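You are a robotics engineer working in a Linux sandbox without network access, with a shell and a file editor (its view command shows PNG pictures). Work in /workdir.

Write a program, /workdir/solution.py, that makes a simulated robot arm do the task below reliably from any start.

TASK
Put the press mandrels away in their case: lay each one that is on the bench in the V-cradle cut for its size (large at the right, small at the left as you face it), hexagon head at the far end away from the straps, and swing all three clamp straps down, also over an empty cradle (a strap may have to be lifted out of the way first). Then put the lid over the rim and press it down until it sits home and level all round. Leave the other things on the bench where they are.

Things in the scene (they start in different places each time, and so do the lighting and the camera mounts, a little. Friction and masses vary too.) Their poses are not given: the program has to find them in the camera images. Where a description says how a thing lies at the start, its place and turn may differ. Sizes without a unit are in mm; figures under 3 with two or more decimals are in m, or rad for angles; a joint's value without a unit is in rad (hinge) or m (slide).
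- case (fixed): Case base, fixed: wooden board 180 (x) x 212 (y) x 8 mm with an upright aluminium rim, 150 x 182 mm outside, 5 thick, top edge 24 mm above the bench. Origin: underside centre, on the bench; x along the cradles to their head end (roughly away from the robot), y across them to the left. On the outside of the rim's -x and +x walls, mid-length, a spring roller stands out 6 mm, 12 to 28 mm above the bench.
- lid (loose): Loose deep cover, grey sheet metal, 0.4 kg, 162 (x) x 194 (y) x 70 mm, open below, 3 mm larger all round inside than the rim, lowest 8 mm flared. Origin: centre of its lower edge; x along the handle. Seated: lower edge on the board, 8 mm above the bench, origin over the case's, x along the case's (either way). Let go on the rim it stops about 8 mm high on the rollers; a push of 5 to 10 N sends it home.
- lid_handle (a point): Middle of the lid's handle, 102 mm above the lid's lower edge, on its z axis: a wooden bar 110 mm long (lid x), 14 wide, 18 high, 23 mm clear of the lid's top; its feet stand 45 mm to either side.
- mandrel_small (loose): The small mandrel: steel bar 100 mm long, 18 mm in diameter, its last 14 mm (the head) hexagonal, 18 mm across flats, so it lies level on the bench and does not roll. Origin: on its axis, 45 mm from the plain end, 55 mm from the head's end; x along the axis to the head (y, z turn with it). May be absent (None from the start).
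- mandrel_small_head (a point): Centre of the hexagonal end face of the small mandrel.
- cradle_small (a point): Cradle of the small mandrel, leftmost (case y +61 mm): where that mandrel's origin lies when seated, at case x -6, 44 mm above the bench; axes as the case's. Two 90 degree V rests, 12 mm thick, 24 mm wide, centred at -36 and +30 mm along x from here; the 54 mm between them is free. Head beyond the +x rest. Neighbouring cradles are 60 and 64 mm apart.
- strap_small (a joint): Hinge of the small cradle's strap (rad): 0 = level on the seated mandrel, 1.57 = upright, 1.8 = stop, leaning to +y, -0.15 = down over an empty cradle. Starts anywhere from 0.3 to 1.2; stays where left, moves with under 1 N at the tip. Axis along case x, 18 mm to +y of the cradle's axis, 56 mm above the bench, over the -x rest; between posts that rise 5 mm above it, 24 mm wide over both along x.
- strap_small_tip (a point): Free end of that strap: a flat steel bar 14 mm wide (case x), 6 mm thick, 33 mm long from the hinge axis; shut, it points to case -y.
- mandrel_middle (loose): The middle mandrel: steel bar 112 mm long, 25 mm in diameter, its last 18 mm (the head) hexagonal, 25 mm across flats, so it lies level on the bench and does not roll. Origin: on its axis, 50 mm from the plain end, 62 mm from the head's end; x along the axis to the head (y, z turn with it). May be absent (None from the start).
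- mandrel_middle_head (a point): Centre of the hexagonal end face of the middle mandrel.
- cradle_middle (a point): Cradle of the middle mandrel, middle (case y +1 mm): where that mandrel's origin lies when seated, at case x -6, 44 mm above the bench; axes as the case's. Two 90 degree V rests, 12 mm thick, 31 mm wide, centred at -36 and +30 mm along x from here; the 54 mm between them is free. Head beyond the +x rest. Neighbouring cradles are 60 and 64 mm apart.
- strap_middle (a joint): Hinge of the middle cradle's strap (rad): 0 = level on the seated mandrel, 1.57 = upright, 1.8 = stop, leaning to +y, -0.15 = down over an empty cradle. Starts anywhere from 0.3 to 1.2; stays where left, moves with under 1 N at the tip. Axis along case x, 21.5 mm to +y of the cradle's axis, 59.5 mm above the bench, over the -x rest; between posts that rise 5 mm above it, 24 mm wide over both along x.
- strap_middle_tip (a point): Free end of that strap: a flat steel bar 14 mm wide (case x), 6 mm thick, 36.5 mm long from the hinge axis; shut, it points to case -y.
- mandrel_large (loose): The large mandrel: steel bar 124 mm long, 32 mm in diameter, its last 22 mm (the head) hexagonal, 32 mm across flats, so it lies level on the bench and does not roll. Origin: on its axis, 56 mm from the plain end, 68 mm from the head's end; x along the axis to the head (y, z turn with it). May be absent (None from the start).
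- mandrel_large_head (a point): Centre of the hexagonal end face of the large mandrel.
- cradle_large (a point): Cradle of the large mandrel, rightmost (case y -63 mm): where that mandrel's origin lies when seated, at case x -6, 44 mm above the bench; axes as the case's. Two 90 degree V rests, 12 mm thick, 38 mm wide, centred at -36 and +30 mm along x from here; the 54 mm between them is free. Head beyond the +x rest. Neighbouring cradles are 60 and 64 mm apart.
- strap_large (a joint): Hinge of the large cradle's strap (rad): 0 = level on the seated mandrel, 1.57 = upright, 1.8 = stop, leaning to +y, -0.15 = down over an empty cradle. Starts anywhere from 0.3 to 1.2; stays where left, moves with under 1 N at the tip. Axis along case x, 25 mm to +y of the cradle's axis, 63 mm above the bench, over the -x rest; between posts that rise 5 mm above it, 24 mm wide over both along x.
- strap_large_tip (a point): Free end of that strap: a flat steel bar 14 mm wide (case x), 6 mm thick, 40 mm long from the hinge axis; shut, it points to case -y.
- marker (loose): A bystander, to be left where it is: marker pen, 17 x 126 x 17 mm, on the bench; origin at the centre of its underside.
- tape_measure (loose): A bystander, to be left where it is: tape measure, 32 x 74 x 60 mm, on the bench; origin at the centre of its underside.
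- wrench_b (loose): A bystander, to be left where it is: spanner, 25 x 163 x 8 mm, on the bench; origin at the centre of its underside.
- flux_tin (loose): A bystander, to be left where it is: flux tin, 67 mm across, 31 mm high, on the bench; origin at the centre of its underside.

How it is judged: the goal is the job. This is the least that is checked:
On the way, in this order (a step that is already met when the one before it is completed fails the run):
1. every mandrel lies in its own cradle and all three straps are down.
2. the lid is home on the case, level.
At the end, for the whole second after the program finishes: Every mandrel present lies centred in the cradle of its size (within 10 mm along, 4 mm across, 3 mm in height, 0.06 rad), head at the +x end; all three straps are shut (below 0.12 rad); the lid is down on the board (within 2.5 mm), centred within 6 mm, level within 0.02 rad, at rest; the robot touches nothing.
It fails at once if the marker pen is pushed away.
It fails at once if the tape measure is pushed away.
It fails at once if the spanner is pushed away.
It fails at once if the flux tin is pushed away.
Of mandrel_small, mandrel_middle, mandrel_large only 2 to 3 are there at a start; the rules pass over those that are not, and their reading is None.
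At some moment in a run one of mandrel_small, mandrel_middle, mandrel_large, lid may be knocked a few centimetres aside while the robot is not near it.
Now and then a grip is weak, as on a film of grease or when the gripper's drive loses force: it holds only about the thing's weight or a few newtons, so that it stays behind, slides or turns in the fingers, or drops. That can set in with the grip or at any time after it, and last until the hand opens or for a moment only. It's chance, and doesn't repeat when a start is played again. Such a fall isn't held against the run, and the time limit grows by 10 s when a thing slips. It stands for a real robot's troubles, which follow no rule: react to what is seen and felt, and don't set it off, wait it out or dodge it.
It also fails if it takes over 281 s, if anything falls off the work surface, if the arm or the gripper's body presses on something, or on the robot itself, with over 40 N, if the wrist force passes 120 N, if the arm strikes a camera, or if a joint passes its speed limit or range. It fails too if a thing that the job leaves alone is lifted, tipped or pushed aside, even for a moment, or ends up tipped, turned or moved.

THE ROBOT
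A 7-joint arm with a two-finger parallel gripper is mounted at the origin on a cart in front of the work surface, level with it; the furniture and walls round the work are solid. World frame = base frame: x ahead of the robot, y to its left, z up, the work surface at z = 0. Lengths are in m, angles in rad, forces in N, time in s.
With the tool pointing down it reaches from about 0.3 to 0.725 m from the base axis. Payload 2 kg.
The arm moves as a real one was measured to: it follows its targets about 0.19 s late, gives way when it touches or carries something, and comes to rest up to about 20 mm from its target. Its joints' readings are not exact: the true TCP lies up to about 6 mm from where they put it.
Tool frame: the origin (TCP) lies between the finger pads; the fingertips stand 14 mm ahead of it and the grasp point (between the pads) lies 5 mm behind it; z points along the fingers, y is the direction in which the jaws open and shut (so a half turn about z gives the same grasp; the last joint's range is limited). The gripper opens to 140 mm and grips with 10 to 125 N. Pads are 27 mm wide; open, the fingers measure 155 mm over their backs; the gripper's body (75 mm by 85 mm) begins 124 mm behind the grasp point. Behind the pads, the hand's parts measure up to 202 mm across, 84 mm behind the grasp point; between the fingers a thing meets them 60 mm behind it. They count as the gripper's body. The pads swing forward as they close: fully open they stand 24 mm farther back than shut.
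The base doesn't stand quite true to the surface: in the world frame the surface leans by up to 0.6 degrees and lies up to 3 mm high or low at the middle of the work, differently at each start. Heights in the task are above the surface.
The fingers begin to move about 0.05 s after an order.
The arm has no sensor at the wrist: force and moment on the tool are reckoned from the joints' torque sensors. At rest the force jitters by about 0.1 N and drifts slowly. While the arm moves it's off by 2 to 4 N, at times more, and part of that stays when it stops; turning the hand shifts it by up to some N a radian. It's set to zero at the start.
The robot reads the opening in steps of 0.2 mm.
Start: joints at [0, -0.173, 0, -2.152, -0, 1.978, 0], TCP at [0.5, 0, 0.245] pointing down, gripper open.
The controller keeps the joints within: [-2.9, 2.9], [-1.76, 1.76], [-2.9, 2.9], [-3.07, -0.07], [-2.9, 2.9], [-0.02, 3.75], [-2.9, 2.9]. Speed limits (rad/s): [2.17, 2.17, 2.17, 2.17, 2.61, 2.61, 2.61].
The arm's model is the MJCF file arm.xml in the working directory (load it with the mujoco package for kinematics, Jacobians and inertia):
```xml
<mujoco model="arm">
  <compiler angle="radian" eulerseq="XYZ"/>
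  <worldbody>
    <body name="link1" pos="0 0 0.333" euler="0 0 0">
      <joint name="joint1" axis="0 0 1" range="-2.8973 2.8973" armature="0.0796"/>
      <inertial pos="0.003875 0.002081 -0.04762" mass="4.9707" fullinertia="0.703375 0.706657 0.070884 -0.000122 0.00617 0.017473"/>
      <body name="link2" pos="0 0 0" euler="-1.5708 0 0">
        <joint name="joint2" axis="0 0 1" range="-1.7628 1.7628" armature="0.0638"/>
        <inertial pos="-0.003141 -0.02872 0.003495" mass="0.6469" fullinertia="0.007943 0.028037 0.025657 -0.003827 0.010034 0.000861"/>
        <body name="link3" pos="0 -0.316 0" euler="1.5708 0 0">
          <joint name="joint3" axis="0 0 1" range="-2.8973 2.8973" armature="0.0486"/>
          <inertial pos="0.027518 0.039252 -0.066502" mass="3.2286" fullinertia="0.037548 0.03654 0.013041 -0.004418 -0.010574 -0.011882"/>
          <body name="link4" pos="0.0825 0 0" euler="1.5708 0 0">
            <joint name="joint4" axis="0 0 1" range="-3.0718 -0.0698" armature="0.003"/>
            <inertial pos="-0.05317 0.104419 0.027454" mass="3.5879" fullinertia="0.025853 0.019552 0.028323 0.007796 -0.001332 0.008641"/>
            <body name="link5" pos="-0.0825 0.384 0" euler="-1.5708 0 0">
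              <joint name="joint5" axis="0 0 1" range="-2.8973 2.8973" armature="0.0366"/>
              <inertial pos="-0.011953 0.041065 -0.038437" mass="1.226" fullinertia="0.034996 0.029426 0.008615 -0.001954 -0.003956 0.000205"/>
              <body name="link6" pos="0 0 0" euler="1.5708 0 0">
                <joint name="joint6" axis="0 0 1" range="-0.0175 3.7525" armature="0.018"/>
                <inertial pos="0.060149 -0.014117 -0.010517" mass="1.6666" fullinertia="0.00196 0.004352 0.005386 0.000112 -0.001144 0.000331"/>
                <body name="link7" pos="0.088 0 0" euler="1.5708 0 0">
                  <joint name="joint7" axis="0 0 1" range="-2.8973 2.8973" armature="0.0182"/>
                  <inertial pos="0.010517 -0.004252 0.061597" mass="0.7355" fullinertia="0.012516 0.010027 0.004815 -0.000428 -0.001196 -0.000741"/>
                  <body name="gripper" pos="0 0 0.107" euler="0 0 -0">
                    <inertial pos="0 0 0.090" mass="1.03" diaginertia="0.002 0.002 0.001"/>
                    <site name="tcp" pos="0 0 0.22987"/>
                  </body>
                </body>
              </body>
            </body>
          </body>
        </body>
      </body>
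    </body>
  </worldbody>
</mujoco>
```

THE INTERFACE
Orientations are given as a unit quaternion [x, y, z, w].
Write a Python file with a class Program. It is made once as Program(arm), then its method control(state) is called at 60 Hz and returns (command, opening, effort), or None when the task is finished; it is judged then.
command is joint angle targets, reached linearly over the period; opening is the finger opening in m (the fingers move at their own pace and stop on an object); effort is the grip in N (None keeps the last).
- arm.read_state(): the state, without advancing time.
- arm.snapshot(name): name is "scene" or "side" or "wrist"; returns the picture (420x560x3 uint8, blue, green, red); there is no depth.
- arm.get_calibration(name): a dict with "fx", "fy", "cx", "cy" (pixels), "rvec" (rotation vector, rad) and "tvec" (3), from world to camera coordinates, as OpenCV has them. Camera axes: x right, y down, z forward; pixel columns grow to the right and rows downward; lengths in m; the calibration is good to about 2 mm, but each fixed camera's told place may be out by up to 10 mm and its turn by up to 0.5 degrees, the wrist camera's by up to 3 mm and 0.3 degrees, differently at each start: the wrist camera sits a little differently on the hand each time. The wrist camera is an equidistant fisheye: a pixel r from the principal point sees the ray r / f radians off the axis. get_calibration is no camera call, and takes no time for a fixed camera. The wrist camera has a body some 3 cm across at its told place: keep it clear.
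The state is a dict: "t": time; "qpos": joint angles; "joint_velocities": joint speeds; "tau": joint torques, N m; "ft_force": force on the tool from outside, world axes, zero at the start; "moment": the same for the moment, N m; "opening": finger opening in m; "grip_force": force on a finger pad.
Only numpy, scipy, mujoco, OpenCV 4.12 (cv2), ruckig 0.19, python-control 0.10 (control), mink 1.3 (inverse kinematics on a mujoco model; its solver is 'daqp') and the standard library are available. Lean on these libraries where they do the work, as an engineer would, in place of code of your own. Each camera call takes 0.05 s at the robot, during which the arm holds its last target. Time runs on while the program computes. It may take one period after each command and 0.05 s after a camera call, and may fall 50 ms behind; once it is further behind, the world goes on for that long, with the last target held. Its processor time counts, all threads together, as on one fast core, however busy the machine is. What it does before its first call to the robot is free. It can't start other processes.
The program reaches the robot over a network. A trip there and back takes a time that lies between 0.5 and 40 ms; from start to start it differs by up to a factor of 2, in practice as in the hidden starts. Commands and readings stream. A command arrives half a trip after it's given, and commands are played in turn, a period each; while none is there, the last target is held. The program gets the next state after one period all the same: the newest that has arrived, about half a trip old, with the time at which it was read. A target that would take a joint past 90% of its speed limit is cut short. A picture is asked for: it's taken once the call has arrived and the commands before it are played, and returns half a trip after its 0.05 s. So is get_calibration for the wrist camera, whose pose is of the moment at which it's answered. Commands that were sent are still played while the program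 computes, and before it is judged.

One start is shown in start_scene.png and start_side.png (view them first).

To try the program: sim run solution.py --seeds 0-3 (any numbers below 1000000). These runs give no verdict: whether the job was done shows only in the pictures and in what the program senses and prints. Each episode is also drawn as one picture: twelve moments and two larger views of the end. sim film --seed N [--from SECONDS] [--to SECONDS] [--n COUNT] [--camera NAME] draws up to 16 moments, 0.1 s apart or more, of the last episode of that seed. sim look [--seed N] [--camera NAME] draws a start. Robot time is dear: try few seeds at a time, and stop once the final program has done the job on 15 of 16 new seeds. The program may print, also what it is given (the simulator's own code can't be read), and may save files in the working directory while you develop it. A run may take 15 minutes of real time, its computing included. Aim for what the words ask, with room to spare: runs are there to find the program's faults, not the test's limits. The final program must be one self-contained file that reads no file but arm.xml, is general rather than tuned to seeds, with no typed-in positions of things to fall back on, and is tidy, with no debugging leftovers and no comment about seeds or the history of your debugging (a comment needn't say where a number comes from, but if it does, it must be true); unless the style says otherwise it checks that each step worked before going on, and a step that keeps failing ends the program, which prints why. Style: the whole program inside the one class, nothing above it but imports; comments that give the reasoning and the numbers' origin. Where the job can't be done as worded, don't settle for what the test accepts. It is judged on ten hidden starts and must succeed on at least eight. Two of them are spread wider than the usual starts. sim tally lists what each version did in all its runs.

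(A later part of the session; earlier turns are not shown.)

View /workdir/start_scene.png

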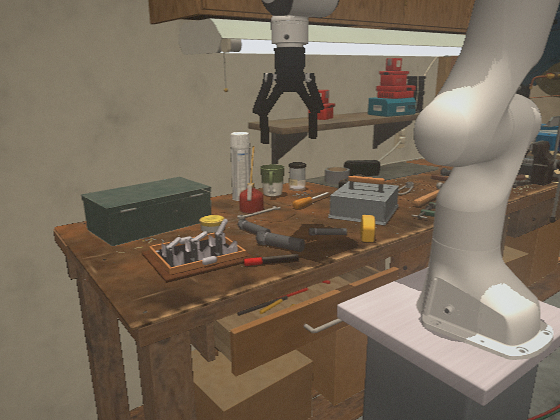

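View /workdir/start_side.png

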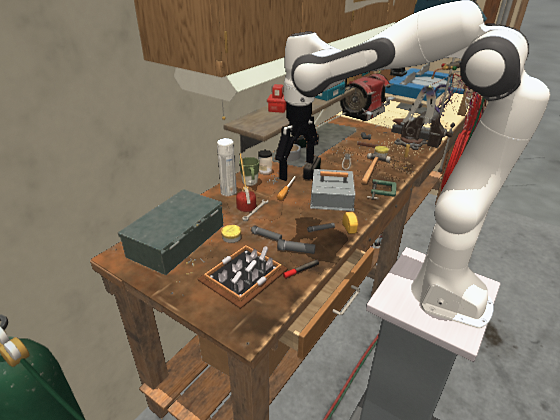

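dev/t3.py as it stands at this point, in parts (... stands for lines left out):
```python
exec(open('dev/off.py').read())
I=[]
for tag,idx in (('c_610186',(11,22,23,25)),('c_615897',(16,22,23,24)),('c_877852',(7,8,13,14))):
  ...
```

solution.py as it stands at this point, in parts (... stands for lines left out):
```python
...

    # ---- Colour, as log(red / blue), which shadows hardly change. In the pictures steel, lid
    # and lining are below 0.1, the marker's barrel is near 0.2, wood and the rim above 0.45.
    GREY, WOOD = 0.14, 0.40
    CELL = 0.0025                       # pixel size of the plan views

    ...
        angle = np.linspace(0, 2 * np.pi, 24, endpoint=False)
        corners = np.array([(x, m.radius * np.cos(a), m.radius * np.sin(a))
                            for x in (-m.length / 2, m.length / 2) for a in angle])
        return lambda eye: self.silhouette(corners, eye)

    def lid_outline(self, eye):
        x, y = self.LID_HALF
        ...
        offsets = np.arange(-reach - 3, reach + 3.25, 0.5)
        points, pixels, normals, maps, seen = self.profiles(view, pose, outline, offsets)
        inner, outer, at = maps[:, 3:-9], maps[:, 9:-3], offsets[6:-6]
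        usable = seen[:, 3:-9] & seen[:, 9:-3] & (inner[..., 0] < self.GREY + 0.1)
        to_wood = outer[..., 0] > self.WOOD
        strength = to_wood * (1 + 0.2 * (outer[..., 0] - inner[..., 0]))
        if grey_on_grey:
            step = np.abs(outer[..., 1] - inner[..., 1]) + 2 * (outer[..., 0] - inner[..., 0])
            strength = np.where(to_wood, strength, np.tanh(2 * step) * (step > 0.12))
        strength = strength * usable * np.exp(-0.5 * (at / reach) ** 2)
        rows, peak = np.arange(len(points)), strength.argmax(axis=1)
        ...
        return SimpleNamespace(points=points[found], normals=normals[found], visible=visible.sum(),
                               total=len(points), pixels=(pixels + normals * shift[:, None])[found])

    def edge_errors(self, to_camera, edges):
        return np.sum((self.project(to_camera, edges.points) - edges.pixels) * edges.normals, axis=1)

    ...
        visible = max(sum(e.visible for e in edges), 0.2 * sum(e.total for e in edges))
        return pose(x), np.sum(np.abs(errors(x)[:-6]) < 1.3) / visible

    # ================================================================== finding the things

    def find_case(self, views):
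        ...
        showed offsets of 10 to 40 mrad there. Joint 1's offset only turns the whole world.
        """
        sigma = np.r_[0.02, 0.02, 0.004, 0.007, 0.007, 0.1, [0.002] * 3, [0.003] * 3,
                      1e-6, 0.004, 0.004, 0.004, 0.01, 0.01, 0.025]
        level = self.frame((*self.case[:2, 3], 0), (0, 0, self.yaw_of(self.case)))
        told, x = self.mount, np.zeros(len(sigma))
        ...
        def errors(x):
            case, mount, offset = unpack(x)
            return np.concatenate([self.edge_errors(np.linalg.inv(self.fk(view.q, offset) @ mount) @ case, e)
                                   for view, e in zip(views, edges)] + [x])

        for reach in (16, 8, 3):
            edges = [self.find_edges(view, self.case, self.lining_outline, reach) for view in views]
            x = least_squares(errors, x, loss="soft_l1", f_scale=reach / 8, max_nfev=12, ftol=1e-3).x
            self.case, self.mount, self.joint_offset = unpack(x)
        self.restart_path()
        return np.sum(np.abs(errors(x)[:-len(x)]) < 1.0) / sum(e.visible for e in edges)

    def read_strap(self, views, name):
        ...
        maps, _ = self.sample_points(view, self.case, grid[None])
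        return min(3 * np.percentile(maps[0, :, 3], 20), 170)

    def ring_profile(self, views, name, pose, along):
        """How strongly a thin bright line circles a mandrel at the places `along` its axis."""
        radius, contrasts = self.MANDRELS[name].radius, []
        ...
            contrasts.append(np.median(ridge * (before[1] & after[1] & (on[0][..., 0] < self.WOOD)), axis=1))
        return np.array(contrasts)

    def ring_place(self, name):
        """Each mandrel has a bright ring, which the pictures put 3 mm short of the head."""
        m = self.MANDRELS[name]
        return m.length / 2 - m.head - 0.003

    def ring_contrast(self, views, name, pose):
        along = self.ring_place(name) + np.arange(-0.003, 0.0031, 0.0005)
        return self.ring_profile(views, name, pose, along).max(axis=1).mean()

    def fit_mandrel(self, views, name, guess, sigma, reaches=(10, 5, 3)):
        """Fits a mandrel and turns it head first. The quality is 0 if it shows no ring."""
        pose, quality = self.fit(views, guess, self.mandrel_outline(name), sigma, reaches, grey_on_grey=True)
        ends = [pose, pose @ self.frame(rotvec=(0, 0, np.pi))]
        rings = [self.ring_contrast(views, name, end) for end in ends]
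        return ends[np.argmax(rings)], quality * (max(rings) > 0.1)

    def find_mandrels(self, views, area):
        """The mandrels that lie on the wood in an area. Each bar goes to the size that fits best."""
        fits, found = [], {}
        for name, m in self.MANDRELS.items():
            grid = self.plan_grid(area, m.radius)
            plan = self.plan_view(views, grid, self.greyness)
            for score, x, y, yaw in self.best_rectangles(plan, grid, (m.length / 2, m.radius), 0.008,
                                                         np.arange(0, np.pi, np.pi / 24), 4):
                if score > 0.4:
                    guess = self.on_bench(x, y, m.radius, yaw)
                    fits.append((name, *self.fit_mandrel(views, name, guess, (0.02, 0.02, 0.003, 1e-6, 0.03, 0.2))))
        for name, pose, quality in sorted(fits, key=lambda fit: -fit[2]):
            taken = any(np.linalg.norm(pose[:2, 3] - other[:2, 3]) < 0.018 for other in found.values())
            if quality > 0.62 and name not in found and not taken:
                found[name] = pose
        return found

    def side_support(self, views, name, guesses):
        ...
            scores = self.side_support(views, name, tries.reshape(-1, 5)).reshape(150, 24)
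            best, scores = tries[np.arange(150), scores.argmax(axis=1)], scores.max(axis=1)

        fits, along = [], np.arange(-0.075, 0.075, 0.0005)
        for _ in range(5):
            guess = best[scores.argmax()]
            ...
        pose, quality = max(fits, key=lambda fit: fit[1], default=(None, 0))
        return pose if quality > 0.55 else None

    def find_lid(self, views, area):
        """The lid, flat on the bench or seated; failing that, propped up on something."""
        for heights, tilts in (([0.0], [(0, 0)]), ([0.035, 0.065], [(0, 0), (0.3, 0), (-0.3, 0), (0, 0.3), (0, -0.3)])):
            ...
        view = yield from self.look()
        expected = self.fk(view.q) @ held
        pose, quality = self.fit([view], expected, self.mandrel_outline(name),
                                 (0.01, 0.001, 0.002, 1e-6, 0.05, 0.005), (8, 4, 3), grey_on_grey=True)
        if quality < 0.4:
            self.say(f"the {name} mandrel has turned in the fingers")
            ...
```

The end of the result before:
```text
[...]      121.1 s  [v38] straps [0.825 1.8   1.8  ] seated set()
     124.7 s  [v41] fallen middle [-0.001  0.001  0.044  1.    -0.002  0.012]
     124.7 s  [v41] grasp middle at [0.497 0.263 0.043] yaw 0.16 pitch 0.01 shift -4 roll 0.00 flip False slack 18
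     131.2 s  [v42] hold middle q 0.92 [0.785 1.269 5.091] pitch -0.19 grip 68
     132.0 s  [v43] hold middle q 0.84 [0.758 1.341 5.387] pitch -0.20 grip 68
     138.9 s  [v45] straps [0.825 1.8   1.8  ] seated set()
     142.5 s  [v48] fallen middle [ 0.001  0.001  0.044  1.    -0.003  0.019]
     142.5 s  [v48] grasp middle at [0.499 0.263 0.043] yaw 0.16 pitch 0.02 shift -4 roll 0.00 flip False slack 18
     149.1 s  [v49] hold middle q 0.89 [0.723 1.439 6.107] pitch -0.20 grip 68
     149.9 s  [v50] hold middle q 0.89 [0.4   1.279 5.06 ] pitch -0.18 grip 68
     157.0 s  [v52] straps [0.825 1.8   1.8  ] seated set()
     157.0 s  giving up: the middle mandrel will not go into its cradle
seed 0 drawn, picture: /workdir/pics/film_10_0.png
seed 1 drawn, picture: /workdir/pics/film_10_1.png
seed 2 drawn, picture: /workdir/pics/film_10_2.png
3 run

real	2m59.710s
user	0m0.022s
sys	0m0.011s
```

```bash
cd /workdir; cat > dev/t6.py <<'EOF'
exec(open('dev/off.py').read())
def edges(p,im,M,v,pose,ol,r=3,g=True):
    e=p.find_edges(v,pose,ol,r,g)
    for u in e.pixels@M[:,:2].T+M[:,2]: cv2.circle(im,tuple(np.int32(u)),2,(0,0,255),-1)
    for u in p.profiles(v,pose,ol,(0,))[1]@M[:,:2].T+M[:,2]: cv2.circle(im,tuple(np.int32(u)),1,(0,255,0),-1)
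p,V,L=load('d_723706'); cv2.imwrite('w.png',np.hstack([v.pic for v in V]))
grid=p.plan_grid(p.BENCH,.009); plan=p.plan_view(V,grid,p.greyness); print(p.best_rectangles(plan,grid,p.RIM_INSIDE,.015,np.arange(-.75,.76,.075),4)); print(V[2].maps[150:200,260:300,0].mean())
p,V,L=load('d_146637'); I=[]
for i in (16,23,30):
    n='middle'; pose,q=p.fit_mandrel(V[i:i+2],n,p.seat(n),(0.01, 0.002, 0.0015, 1e-6, 0.015, 0.02), (6, 3)); off=np.linalg.inv(p.seat(n))@pose; print(q,off[:3,3],off[:3,0])
    if i<30:
      for v in V[i:i+2]: im,M=crop(p,v,p.case,3,110); edges(p,im,M,v,pose,p.mandrel_outline(n)); I.append(im)
for i in (21,22):
    v=V[i]; I.append(crop(p,v,p.fk(v.q)@p.frame((0,0,-.03)),3,110)[0])
sheet(I,3)
EOF
python dev/t6.py
```

View /workdir/s.png

View /workdir/w.png

```text
[(np.float32(0.43619102), np.float64(0.5125000000000002), np.float64(-0.24750000000000583), np.float64(-0.15000000000000036)), (np.float32(0.4136488), np.float64(0.4500000000000001), np.float64(-0.2350000000000061), np.float64(-0.15000000000000036)), (np.float32(0.33170933), np.float64(0.48750000000000016), np.float64(-0.24250000000000593), np.float64(-0.15000000000000036)), (np.float32(0.30760786), np.float64(0.4400000000000001), np.float64(-0.2900000000000049), np.float64(-0.15000000000000036))]
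0.18793097
0.0 [ 0.002 -0.     0.001] [0.998 0.005 0.066]
0.7888888888888889 [ 0.002 -0.     0.001] [0.997 0.007 0.071]
0.7944444444444444 [ 0.002 -0.     0.001] [0.997 0.005 0.071]
```

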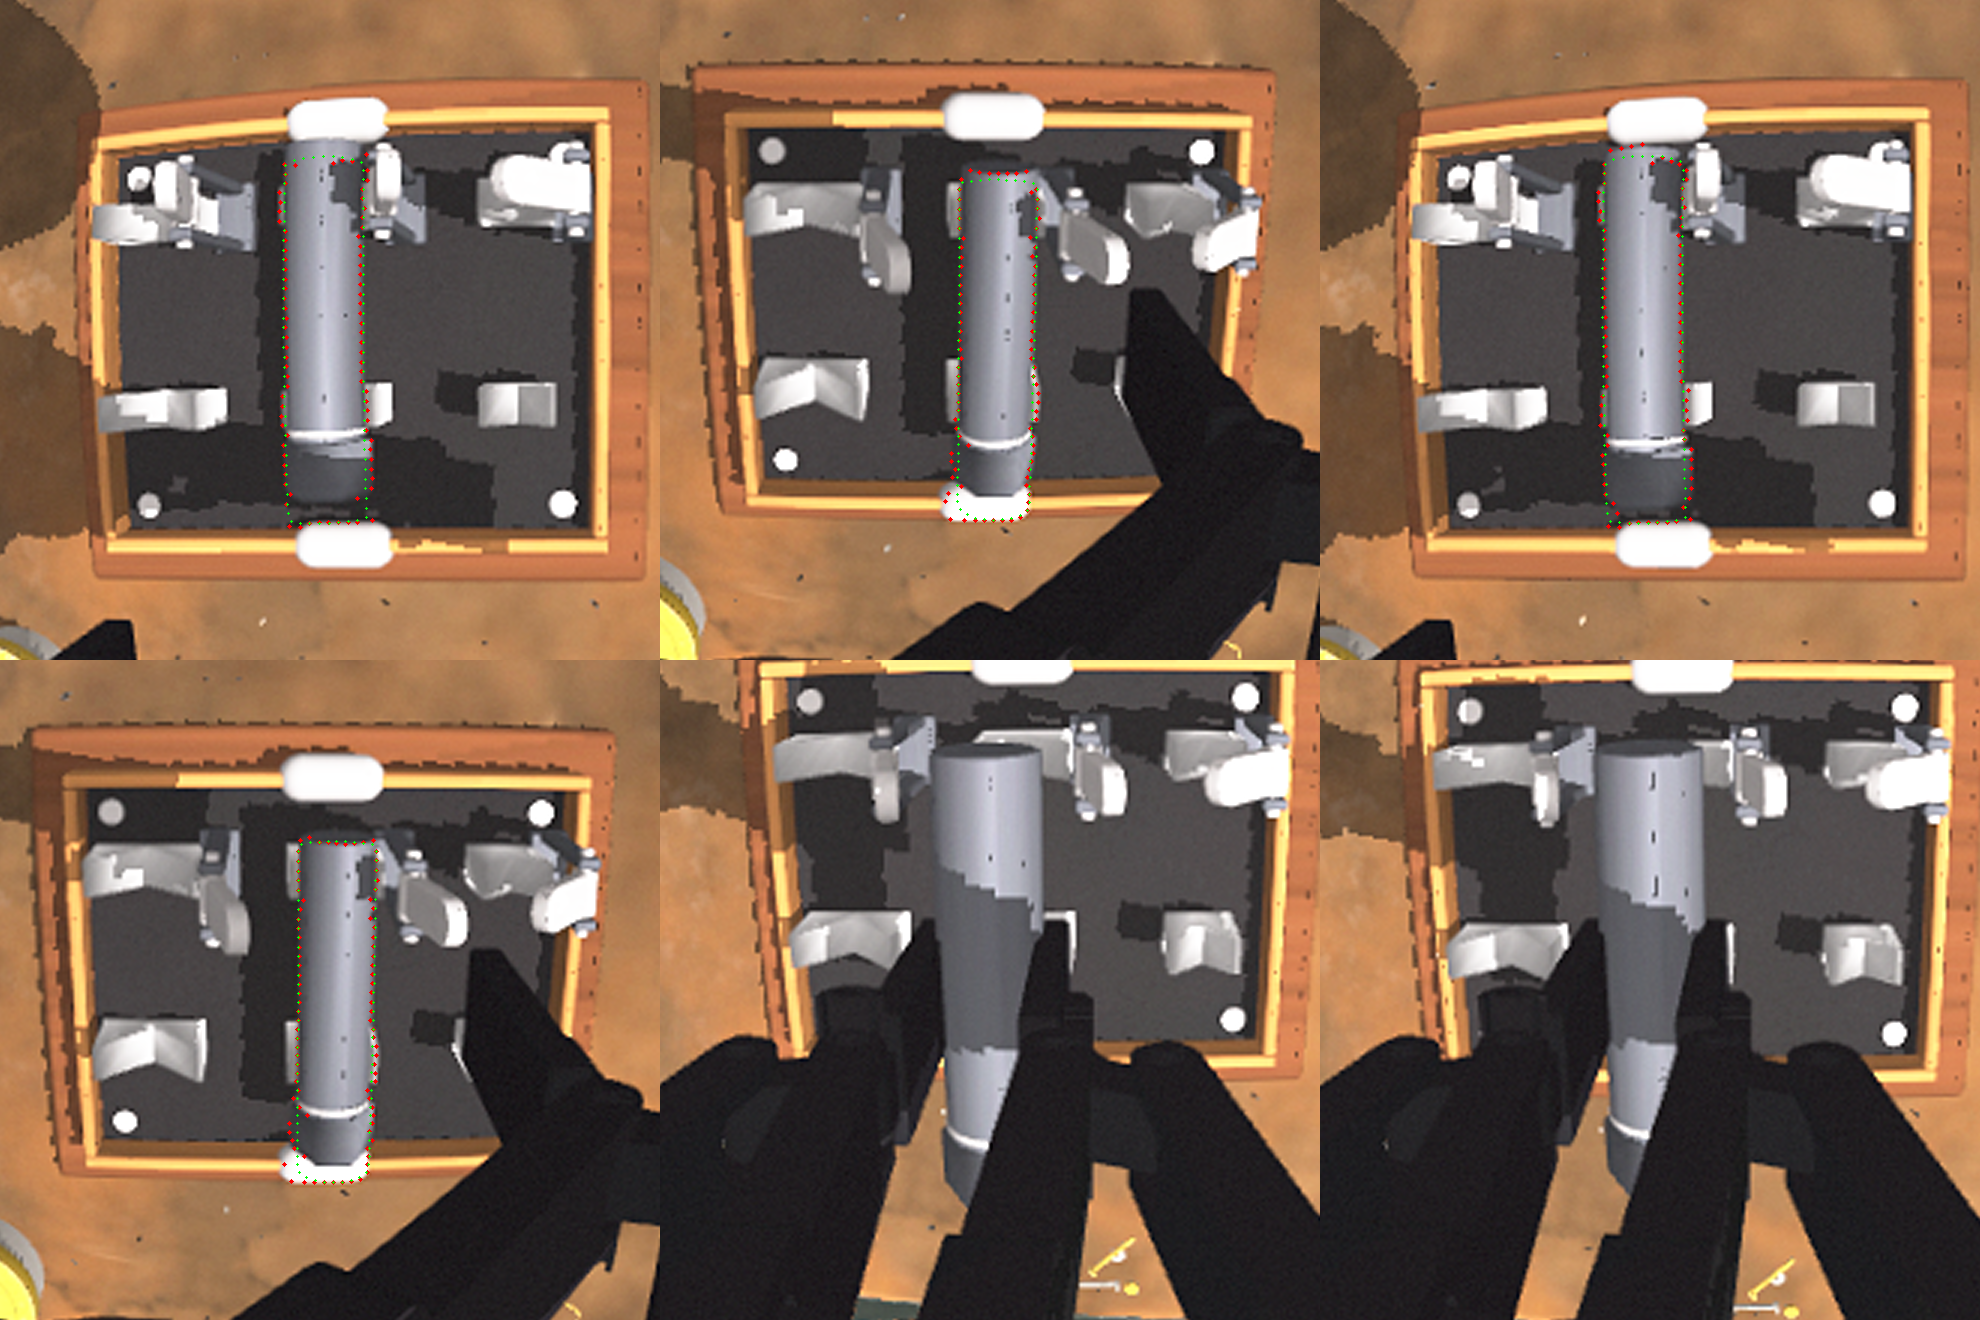

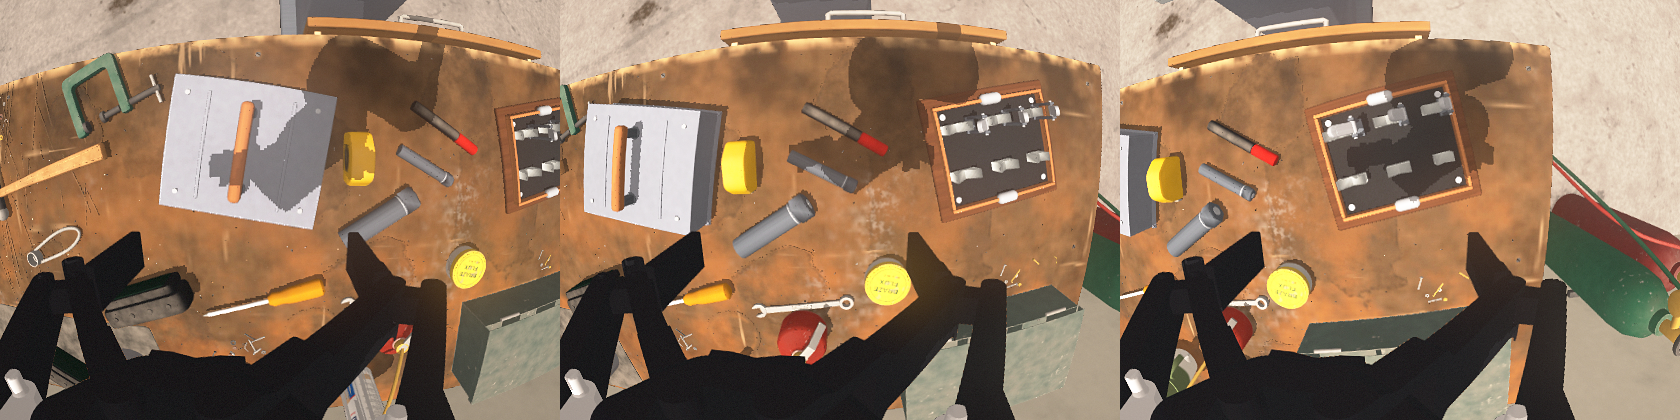

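```bash
cd /workdir; python - <<'EOF'
s=open('solution.py').read()
def between(a,b,new):
    global s
    i=s.index(a); j=s.index(b,i) if b else len(s); s=s[:i]+new+s[j:]
def rep(a,b):
    global s
    assert a in s,a
    s=s.replace(a,b)
rep("GREY, WOOD = 0.14, 0.40","GREY, WOOD = 0.30, 0.42")
rep("(inner[..., 0] < self.GREY + 0.1)","(inner[..., 0] < self.GREY)")
rep("""        return lambda eye: self.silhouette(corners, eye)
""","""
        def outline(eye):
            # The hexagon's width depends on how it is turned, so its sides are left out.
            points, tangents = self.silhouette(corners, eye)
            keep = np.abs(points[:, 0] - (m.length - m.head) / 2) > m.head / 2 - 0.0005
            return points[keep], tangents[keep]

        return outline
""")
rep("""            step = np.abs(outer[..., 1] - inner[..., 1]) + 2 * (outer[..., 0] - inner[..., 0])
            strength = np.where(to_wood, strength, np.tanh(2 * step) * (step > 0.12))""","""            step = np.abs(outer[..., 1] - inner[..., 1])
            strength = np.where(to_wood, 0.8 * strength, np.tanh(3 * step) * (step > 0.1))""")
between("    def edge_errors(","    # ================================================================== finding",'''    def find_ring(self, view, pose, name, reach):
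        """Like find_edges, for the near side of a mandrel's bright ring."""
        radius = self.MANDRELS[name].radius

        def arc(eye):
            a = np.arctan2(eye[2], eye[1]) + np.linspace(-0.8, 0.8, 14)
            return (np.c_[np.full(14, self.ring_place(name)), radius * np.cos(a), radius * np.sin(a)],
                    np.c_[np.zeros(14), -np.sin(a), np.cos(a)])

        offsets = np.arange(-reach - 3, reach + 3.25, 0.5)
        points, pixels, normals, maps, seen = self.profiles(view, pose, arc, offsets)
        ridge = maps[:, 6:-6, 1] - np.maximum(maps[:, :-12, 1], maps[:, 12:, 1])
        weight = np.maximum(ridge - ridge.max(axis=1, keepdims=True) / 2, 0) + 1e-9
        shift = weight @ offsets[6:-6] / weight.sum(axis=1)
        visible = seen.all(axis=1)
        found = visible & (ridge.max(axis=1) > 0.1)
        return SimpleNamespace(points=points[found], normals=normals[found], visible=visible.sum(),
                               total=len(points), pixels=(pixels + normals * shift[:, None])[found])

    def edge_errors(self, to_camera, edges):
        return np.sum((self.project(to_camera, edges.points) - edges.pixels) * edges.normals, axis=1)

    @staticmethod
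    def solve(errors, x, scale):
        """Least squares with a Cauchy loss on the pixel errors and a plain unit prior on x."""
        def residuals(x):
            pixels = errors(x)
            return np.r_[np.sign(pixels) * scale * np.sqrt(np.log1p((pixels / scale) ** 2)), x]

        return least_squares(residuals, x, max_nfev=12, ftol=1e-3).x

    def fit(self, views, guess, outline, sigma, reaches=(10, 5, 3), mandrel=None):
        """The pose that matches an outline to the views, held to `guess` within `sigma` (along,
        then about, its own axes), and the share of the visible outline that agrees with it.
        For a named mandrel, its ring and its edges against other greys count too."""
        cameras = [np.linalg.inv(self.camera(view)) for view in views]
        sigma, x = np.array(sigma), np.zeros(6)

        def pose(x):
            return guess @ self.frame(*np.split(x * sigma, 2))

        def errors(x):
            at = pose(x)
            return np.concatenate([self.edge_errors(c @ at, e) for c, e in zip(cameras * 2, edges)])

        for reach in reaches:
            edges = [self.find_edges(view, pose(x), outline, reach, bool(mandrel)) for view in views]
            edges += [self.find_ring(view, pose(x), mandrel, reach) for view in views if mandrel]
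            x = self.solve(errors, x, reach / 4)
        visible = max(sum(e.visible for e in edges), 0.2 * sum(e.total for e in edges))
        return pose(x), np.sum(np.abs(errors(x)) < 1.3) / visible

''')
rep("""for view, e in zip(views, edges)] + [x])""","""for view, e in zip(views, edges)])""")
rep("""x = least_squares(errors, x, loss="soft_l1", f_scale=reach / 8, max_nfev=12, ftol=1e-3).x""","x = self.solve(errors, x, reach / 4)")
rep("errors(x)[:-len(x)]","errors(x)")
rep("0.01, 0.01, 0.025]","0.012, 0.01, 0.03]")
between("    def ring_profile(","    def find_mandrels(",'''    def ring_place(self, name):
        """Each mandrel has a bright ring, which the pictures put 3 mm short of the head."""
        m = self.MANDRELS[name]
        return m.length / 2 - m.head - 0.003

    def scan_for_ring(self, views, name, pose, low, high):
        """The clearest thin bright line round a mandrel's axis between two places on it: its
        place, and its contrast in log brightness (0.3 to 0.6 for the real ring)."""
        radius, along, contrasts = self.MANDRELS[name].radius, np.arange(low - 0.003, high + 0.003, 0.0005), []
        for view in views:
            eye = self.apply(np.linalg.inv(pose), self.camera(view)[:3, 3])
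            around = np.arctan2(eye[2], eye[1]) + np.linspace(-0.6, 0.6, 7)
            arc = np.c_[np.zeros(7), radius * np.cos(around), radius * np.sin(around)]
            maps, seen = self.sample_points(view, pose, arc + along[:, None, None] * (1, 0, 0))
            ridge = maps[6:-6, :, 1] - np.maximum(maps[:-12, :, 1], maps[12:, :, 1])
            usable = seen[:-12] & seen[12:] & (maps[6:-6, :, 0] < self.GREY)
            contrasts.append(np.median(np.maximum(ridge, 0) * usable, axis=1))
        # The views may disagree by a mm or two while the height is uncertain.
        contrasts = np.array(contrasts)
        mean = np.mean(0.8 * cv2.dilate(contrasts, np.ones((1, 7), np.uint8)) + 0.2 * contrasts, axis=0)
        return along[6:-6][mean.argmax()], mean.max()

    def fit_mandrel(self, views, name, guess, sigma, slide=0.008):
        """Slides a guess along its axis onto the ring, then fits it. No ring, no quality."""
        place = self.ring_place(name)
        ring, contrast = self.scan_for_ring(views, name, guess, place - slide, place + slide)
        if contrast < 0.1:
            return guess, 0.0
        return self.fit(views, guess @ self.frame((ring - place, 0, 0)), self.mandrel_outline(name),
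                        sigma, (4, 3), name)

''')
rep("""                    guess = self.on_bench(x, y, m.radius, yaw)
                    fits.append((name, *self.fit_mandrel(views, name, guess, (0.02, 0.02, 0.003, 1e-6, 0.03, 0.2))))
""","""                    sigma = (0.02, 0.02, 0.003, 1e-6, 0.03, 0.2)
                    rough, _ = self.fit(views, self.on_bench(x, y, m.radius, yaw), self.mandrel_outline(name), sigma)
                    fits += [(name, *self.fit_mandrel(views, name, rough @ self.frame(rotvec=(0, 0, turn)), sigma))
                             for turn in (0, np.pi)]
""")
between("        fits, along = [], np.arange(-0.075","    def find_lid(",'''        fits = []
        for _ in range(6):
            guess = best[scores.argmax()]
            scores[np.linalg.norm((best - guess) / (0.015, 0.015, 0.015, 0.15, 0.2), axis=1) < 1] = -np.inf
            line = self.frame(guess[:3], (0, 0, guess[3])) @ self.frame(rotvec=(0, guess[4], 0))
            fits += [self.fit_mandrel(views, name, line @ self.frame(rotvec=(0, 0, turn)),
                                      (0.005, 0.005, 0.008, 1e-6, 0.1, 0.05), slide=0.04) for turn in (0, np.pi)]
        fits = [fit for fit in fits if all(np.linalg.norm(fit[0][:3, 3] - self.seat(other)[:3, 3]) > 0.015
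                                           for other in self.seated)]
        pose, quality = max(fits, key=lambda fit: fit[1], default=(None, 0))
        return pose if quality > 0.55 else None

''')
rep("""(0.01, 0.002, 0.0015, 1e-6, 0.015, 0.02), (6, 3))""","""(0.005, 0.002, 0.0015, 1e-6, 0.015, 0.02), slide=0.012)""")
rep("""(0.01, 0.001, 0.002, 1e-6, 0.05, 0.005), (8, 4, 3), grey_on_grey=True)""","""(0.01, 0.001, 0.001, 1e-6, 0.02, 0.005), (8, 4, 3), name)""")
open('solution.py','w').write(s)
EOF
cat > dev/t7.py <<'EOF'
exec(open('dev/off.py').read())
from multiprocessing import Pool
def one(seed):
    p,V,L=load('d_723706'); p.joint_offset=np.array([0,2,3,-2,11,-4,30])*1e-3; p.mount=p.told; p.case=np.eye(4)
    v=p.make_view(cv2.imread(f'data/look/w_{seed}.png'),np.array([0,-.1684,0,-2.152,0,1.9784,0]),.14)
    c=p.find_case([v]); o=f'{seed:2d} '
    if c is None: return o+'NO CASE'
    g=p.box(np.linspace(-.02,.005,5),np.linspace(-.06,.06,9),[.009])[None]; w=p.sample_points(v,c,g)[0][0,:,0]
    o+=f'case {c[:2,3]} {p.yaw_of(c):5.2f} lining {np.percentile(w,[20,80])}'
    g=p.plan_grid((.34,.64,-.1,.15),0); w=p.sample_points(v,np.eye(4),g)[0][...,0]; o+=f' wood {np.percentile(w[w>.3],[1,5,50])}'
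    l=p.find_lid([v],p.BENCH); o+=' lid '+('None' if l is None else f'{l[:2,3]} {np.median(p.sample_points(v,l,p.box((-.05,.05),(-.05,.05),[.07])[None])[0][...,0]):.2f}')
    for n,m in p.find_mandrels([v],p.BENCH).items(): o+=f' {n[0]}{m[:2,3].round(2)}{p.sample_points(v,m,[[(0,0,.008)]])[0][0,0,0]:.2f}'
    return o
with Pool(4) as P: print('\n'.join(P.map(one,range(42))))
EOF
cat > dev/t8.py <<'EOF'
exec(open('dev/off.py').read())
for tag,idx in (('d_146637',(7,16,23,30,37,44,51)),('d_418214',(7,13,19,24)),('c_610186',(12,24)),('c_615897',(12,22,24))):
  p,V,L=load(tag)
  for i in idx:
    o=''
    for n in p.MANDRELS:
        pose,q=p.fit_mandrel(V[i:i+2],n,p.seat(n),(0.005, 0.002, 0.0015, 1e-6, 0.015, 0.02),.012); off=np.linalg.inv(p.seat(n))@pose; o+=f' | {n} {q:.2f} {(off[:3,3]*1e3).round(1)} {off[1:3,0]}' if q else ' | -'
    print(tag,i,o)
for tag,ii in (('d_146637',((9,'middle'),(12,'middle'))),('d_418214',((9,'small'),(15,'middle'))),('c_615897',((9,'small'),(14,'middle'),(19,'large'))),('c_610186',((9,'small'),(14,'middle'),(19,'large')))):
  p,V,L=load(tag)
  for i,n in ii:
    m=p.find_mandrels(V[i:i+2],p.BENCH)[n]; r,q=p.fit(V[i:i+2],m,p.mandrel_outline(n),(0.02, 0.02, 0.003, 1e-6, 0.03, 0.2)); print(tag,n,q,(np.linalg.inv(m)@r)[:3,3]*1e3,m[2,0].round(3),(m[2,3]-p.bench_z(*m[:2,3])-p.MANDRELS[n].radius)*1e3)
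p,V,L=load('d_146637'); plot(L,59,66)
EOF
export OMP_NUM_THREADS=1; python dev/t7.py; python dev/t8.py
```

View /workdir/w.png

```text
 0 case [0.548 0.316]  0.05 lining [0.029 0.053] wood [0.409 0.497 0.629] lid [ 0.541 -0.285] -0.03 s[ 0.5  -0.13]-0.06 m[0.54 0.03]-0.04
 1 case [0.461 0.26 ]  0.23 lining [0.186 0.214] wood [0.448 0.571 0.723] lid [ 0.462 -0.25 ] 0.00 s[0.49 0.01]0.01 l[ 0.57 -0.07]-0.01
 2 case [0.503 0.263]  0.16 lining [0.031 0.068] wood [0.429 0.569 0.714] lid [ 0.525 -0.32 ] -0.02 l[ 0.52 -0.15]-0.07 m[0.55 0.1 ]-0.06
 3 case [0.528 0.332] -0.10 lining [0.038 0.055] wood [0.41  0.502 0.648] lid [ 0.487 -0.265] 0.01 s[ 0.55 -0.07]-0.02 m[0.47 0.12]-0.01 l[0.57 0.02]-0.02
 4 case [0.504 0.297] -0.21 lining [0.094 0.133] wood [0.444 0.578 0.714] lid [ 0.535 -0.349] -0.05 s[ 0.47 -0.09]-0.01 m[0.54 0.08]-0.00 l[ 0.56 -0.15]-0.03
 5 case [0.46  0.351] -0.14 lining [0.099 0.123] wood [0.441 0.583 0.748] lid [ 0.489 -0.263] 0.01 s[0.5  0.12]-0.01 m[ 0.58 -0.09]0.02 l[ 0.5  -0.03]0.01
 6 case [0.496 0.338] -0.22 lining [0.025 0.047] wood [0.439 0.57  0.726] lid [ 0.536 -0.258] -0.04 m[0.46 0.16]-0.03 s[ 0.52 -0.09]-0.03
 7 case [0.5   0.317] -0.14 lining [0.06  0.079] wood [0.419 0.544 0.7  ] lid [ 0.521 -0.281] -0.00 s[0.45 0.06]-0.04 l[ 0.6  -0.06]-0.03 m[ 0.48 -0.12]-0.04
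 8 case [0.587 0.308]  0.14 lining [0.027 0.109] wood [0.497 0.63  0.775] lid [ 0.571 -0.305] 0.00 s[0.49 0.06]0.03 m[ 0.47 -0.17]0.06
 9 case [0.53  0.232]  0.14 lining [0.097 0.144] wood [0.437 0.556 0.716] lid [ 0.495 -0.321] -0.02 m[ 0.54 -0.14]-0.02 l[0.44 0.01]-0.02
10 case [0.521 0.263] -0.17 lining [0.052 0.071] wood [0.432 0.56  0.715] lid [ 0.514 -0.301] 0.01 s[0.47 0.03]0.02 m[ 0.51 -0.13]0.01 l[ 0.59 -0.04]0.02
11 case [0.501 0.321] -0.24 lining [0.035 0.062] wood [0.436 0.563 0.71 ] lid [ 0.468 -0.266] -0.03 s[ 0.56 -0.07]-0.02 m[0.47 0.04]-0.03 l[0.57 0.09]-0.02
12 case [0.56  0.325] -0.16 lining [0.012 0.038] wood [0.427 0.547 0.691] lid [ 0.51  -0.283] -0.02 s[0.53 0.08]-0.06 m[ 0.49 -0.11]-0.07
13 case [0.506 0.288] -0.07 lining [0.067 0.098] wood [0.385 0.529 0.666] lid [ 0.495 -0.27 ] -0.03 m[ 0.39 -0.17]-0.05 l[0.56 0.05]0.00
14 case [0.541 0.283]  0.18 lining [0.122 0.157] wood [0.354 0.504 0.694] lid [ 0.508 -0.3  ] 0.00 s[0.43 0.05]0.04 m[ 0.46 -0.07]0.03 l[ 0.57 -0.  ]0.14
15 case [0.526 0.357] -0.23 lining [0.1   0.128] wood [0.475 0.584 0.733] lid [ 0.522 -0.332] 0.00 s[0.43 0.16]0.01 m[ 0.48 -0.17]-0.01
16 case [0.528 0.299] -0.08 lining [0.124 0.157] wood [0.428 0.55  0.706] lid [ 0.499 -0.331] 0.09 s[0.47 0.1 ]0.03 m[ 0.55 -0.04]0.05 l[ 0.45 -0.1 ]-0.00
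17 case [0.5   0.264]  0.13 lining [0.076 0.098] wood [0.488 0.607 0.763] lid [ 0.485 -0.284] 0.02 m[0.51 0.06]0.02 l[ 0.42 -0.09]0.02
18 case [0.537 0.332] -0.16 lining [0.1   0.124] wood [0.426 0.533 0.686] lid [ 0.526 -0.283] 0.00 s[0.46 0.05]0.01 m[ 0.41 -0.12]0.01 l[ 0.54 -0.05]-0.00
19 case [0.436 0.276] -0.22 lining [0.024 0.037] wood [0.407 0.534 0.689] lid [ 0.51  -0.337] -0.01 s[ 0.47 -0.12]0.03 m[0.49 0.07]-0.03
20 case [0.448 0.289]  0.01 lining [0.057 0.075] wood [0.404 0.523 0.661] lid [ 0.493 -0.309] -0.01 s[ 0.42 -0.2 ]0.01 m[ 0.54 -0.05]0.02 l[0.44 0.06]0.00
21 case [0.517 0.309] -0.21 lining [0.027 0.05 ] wood [0.441 0.568 0.718] lid [ 0.497 -0.298] -0.01 s[ 0.54 -0.08]-0.05 l[0.46 0.14]-0.04 m[0.55 0.05]-0.04
22 case [ 0.518 -0.253]  0.06 lining [-0.035 -0.009] wood [0.449 0.582 0.728] lid [ 0.535 -0.282] -0.02 s[ 0.5  -0.09]-0.03 l[0.46 0.03]-0.03
23 case [0.455 0.334] -0.19 lining [0.106 0.124] wood [0.475 0.605 0.746] lid [ 0.513 -0.21 ] 0.02 m[ 0.49 -0.01]0.02 l[0.57 0.07]0.02
24 case [0.571 0.341]  0.01 lining [0.012 0.049] wood [0.429 0.571 0.713] lid [ 0.528 -0.349] -0.01 s[0.61 0.03]-0.06 m[0.52 0.09]-0.05 l[ 0.48 -0.08]-0.07
25 case [0.548 0.279]  0.13 lining [0.053 0.084] wood [0.431 0.549 0.724] lid [ 0.533 -0.348] -0.00 m[0.44 0.05]-0.02 s[0.57 0.01]-0.02 l[ 0.57 -0.09]-0.03
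26 case [0.555 0.262]  0.10 lining [0.024 0.05 ] wood [0.433 0.546 0.673] lid [ 0.55  -0.339] -0.05 s[ 0.52 -0.1 ]-0.05 m[0.58 0.07]-0.05
27 case [0.469 0.273] -0.09 lining [0.025 0.056] wood [0.412 0.52  0.684] lid [ 0.565 -0.272] -0.02 s[ 0.44 -0.15]-0.03 m[ 0.51 -0.12]-0.04 l[0.55 0.01]-0.04
28 case [0.572 0.29 ]  0.08 lining [0.001 0.022] wood [0.397 0.527 0.674] lid [ 0.524 -0.341] -0.03 s[ 0.59 -0.09]-0.06 m[0.53 0.03]-0.05 l[ 0.48 -0.16]-0.04
29 case [0.546 0.228] -0.09 lining [0.092 0.112] wood [0.445 0.55  0.72 ] lid [ 0.517 -0.329] 0.03 s[ 0.42 -0.12]0.02 m[ 0.59 -0.07]0.02
30 case [0.582 0.361]  0.05 lining [-0.009  0.01 ] wood [0.404 0.52  0.669] lid [ 0.527 -0.293] -0.05 s[0.5  0.07]-0.03 m[ 0.48 -0.11]-0.04
31 case [0.559 0.344] -0.01 lining [0.059 0.084] wood [0.454 0.557 0.736] lid None s[0.54 0.04]-0.01 l[ 0.48 -0.17]-0.02 m[ 0.57 -0.07]-0.02
32 case [0.476 0.306] -0.09 lining [0.025 0.041] wood [0.424 0.562 0.707] lid [ 0.529 -0.259] -0.04 l[0.52 0.09]-0.06 m[ 0.55 -0.12]-0.06
33 case [0.534 0.346] -0.13 lining [0.048 0.073] wood [0.429 0.558 0.712] lid [ 0.539 -0.267] -0.02 s[0.5  0.16]-0.04 m[ 0.49 -0.19]-0.05 l[ 0.46 -0.07]-0.05
34 case [0.559 0.274]  0.08 lining [0.058 0.084] wood [0.461 0.578 0.76 ] lid [ 0.52  -0.286] -0.00 m[ 0.48 -0.11]0.04 l[0.47 0.02]0.04
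35 case [0.532 0.315]  0.10 lining [0.053 0.09 ] wood [0.453 0.563 0.72 ] lid [ 0.534 -0.275] -0.00 s[ 0.56 -0.06]-0.01 m[ 0.45 -0.11]-0.02 l[0.46 0.03]-0.01
36 case [0.535 0.369] -0.13 lining [0.052 0.071] wood [0.46  0.595 0.752] lid [ 0.53  -0.314] -0.00 s[ 0.42 -0.08]0.04 m[0.46 0.06]0.02 l[ 0.56 -0.  ]0.01
37 case [0.492 0.268]  0.10 lining [0.044 0.064] wood [0.433 0.57  0.715] lid [ 0.512 -0.353] -0.01 s[ 0.45 -0.09]-0.05
38 case [0.508 0.352] -0.08 lining [0.121 0.152] wood [0.445 0.544 0.704] lid [ 0.5   -0.256] -0.03 s[0.41 0.14]-0.03 m[0.59 0.04]-0.02 l[ 0.53 -0.07]0.02
39 case [0.567 0.318] -0.09 lining [0.074 0.099] wood [0.441 0.578 0.721] lid [ 0.532 -0.315] -0.02 s[0.42 0.06]0.00 l[ 0.45 -0.08]-0.01
40 case [0.532 0.282] -0.22 lining [0.041 0.056] wood [0.452 0.558 0.705] lid [ 0.545 -0.271] -0.02 m[ 0.48 -0.09]-0.02 l[0.57 0.05]-0.04
41 case [0.476 0.317]  0.16 lining [0.011 0.046] wood [0.41  0.489 0.628] lid [ 0.491 -0.31 ] -0.04 s[0.55 0.01]-0.03 m[ 0.45 -0.09]-0.03 l[0.5  0.13]-0.03
d_146637 7  | - | - | -
d_146637 16  | - | middle 0.89 [-4.3 -0.1 -0.6] [ 0.002 -0.003] | -
d_146637 23  | - | middle 0.87 [-1.4 -0.2 -0.5] [ 0.004 -0.005] | -
d_146637 30  | - | middle 0.87 [-2.3 -0.1 -0.5] [-0.    -0.005] | -
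d_146637 37  | - | middle 0.87 [-1.3 -0.1 -0.5] [ 0.001 -0.006] | -
d_146637 44  | - | middle 0.85 [ 0.9 -0.2 -1.1] [0.003 0.   ] | -
d_146637 51  | - | middle 0.87 [ 1.  -0.2 -1.1] [ 0.001 -0.003] | -
d_418214 7  | - | - | -
d_418214 13  | small 0.95 [-1.8 -0.1 -1.1] [-0.007 -0.004] | - | -
d_418214 19  | small 0.90 [-5.1 -0.1 -0.7] [-0.01  -0.001] | middle 0.95 [-2.  -0.1  0.1] [-0.001 -0.005] | -
d_418214 24  | small 0.78 [-5.1 -0.1 -0.8] [-0.005 -0.003] | middle 0.89 [-2.  -0.1  0.1] [-0.    -0.003] | -
c_610186 12  | small 0.87 [-0.4  0.6  0.2] [0. 0.] | - | -
c_610186 24  | small 0.80 [-0.2  0.5 -0.1] [-0.001  0.004] | middle 0.88 [-0.8  0.4  0.6] [-0.    -0.006] | large 0.88 [-0.   0.1 -0.2] [0.003 0.005]
c_615897 12  | small 0.94 [-0.3  0.4 -1.3] [-0.001  0.003] | - | -
c_615897 22  | small 0.93 [-0.4  0.5 -1. ] [0.003 0.005] | middle 0.84 [-0.  -0.2 -1.2] [ 0.002 -0.002] | large 0.86 [-0.  -0.2 -1.5] [0.002 0.004]
c_615897 24  | small 0.82 [-0.2  0.4 -1.3] [0.004 0.009] | middle 0.78 [-0.  -0.1 -1.1] [ 0.001 -0.005] | large 0.79 [-0.  -0.3 -1.5] [0.004 0.005]
d_146637 middle 0.9808917197452229 [ 0.073  0.    -0.026] -0.01 -0.8371829500912787
d_146637 middle 0.9874213836477987 [ 0.154  0.011 -0.227] 0.005 -2.11620461358375
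d_418214 small 0.99375 [ 0.02  -0.012 -0.04 ] -0.007 1.3208534213257281
d_418214 middle 0.9746835443037974 [-0.082  0.013 -0.083] -0.0 0.11169691154214526
c_615897 small 1.0 [-0.054 -0.024 -0.223] -0.001 -0.8855877131928851
c_615897 middle 0.9936305732484076 [-0.029 -0.029 -0.211] 0.013 -1.8666350893812145
c_615897 large 1.0 [-0.053 -0.023 -0.242] -0.009 -1.33042894383055
c_610186 small 1.0 [-0.076 -0.036 -0.302] 0.019 0.36787235390952844
c_610186 middle 0.9936305732484076 [-0.014 -0.009 -0.028] -0.007 0.12464098046530668
c_610186 large 0.9871794871794872 [-0.06  -0.046 -0.234] 0.005 0.16994492889864377
```

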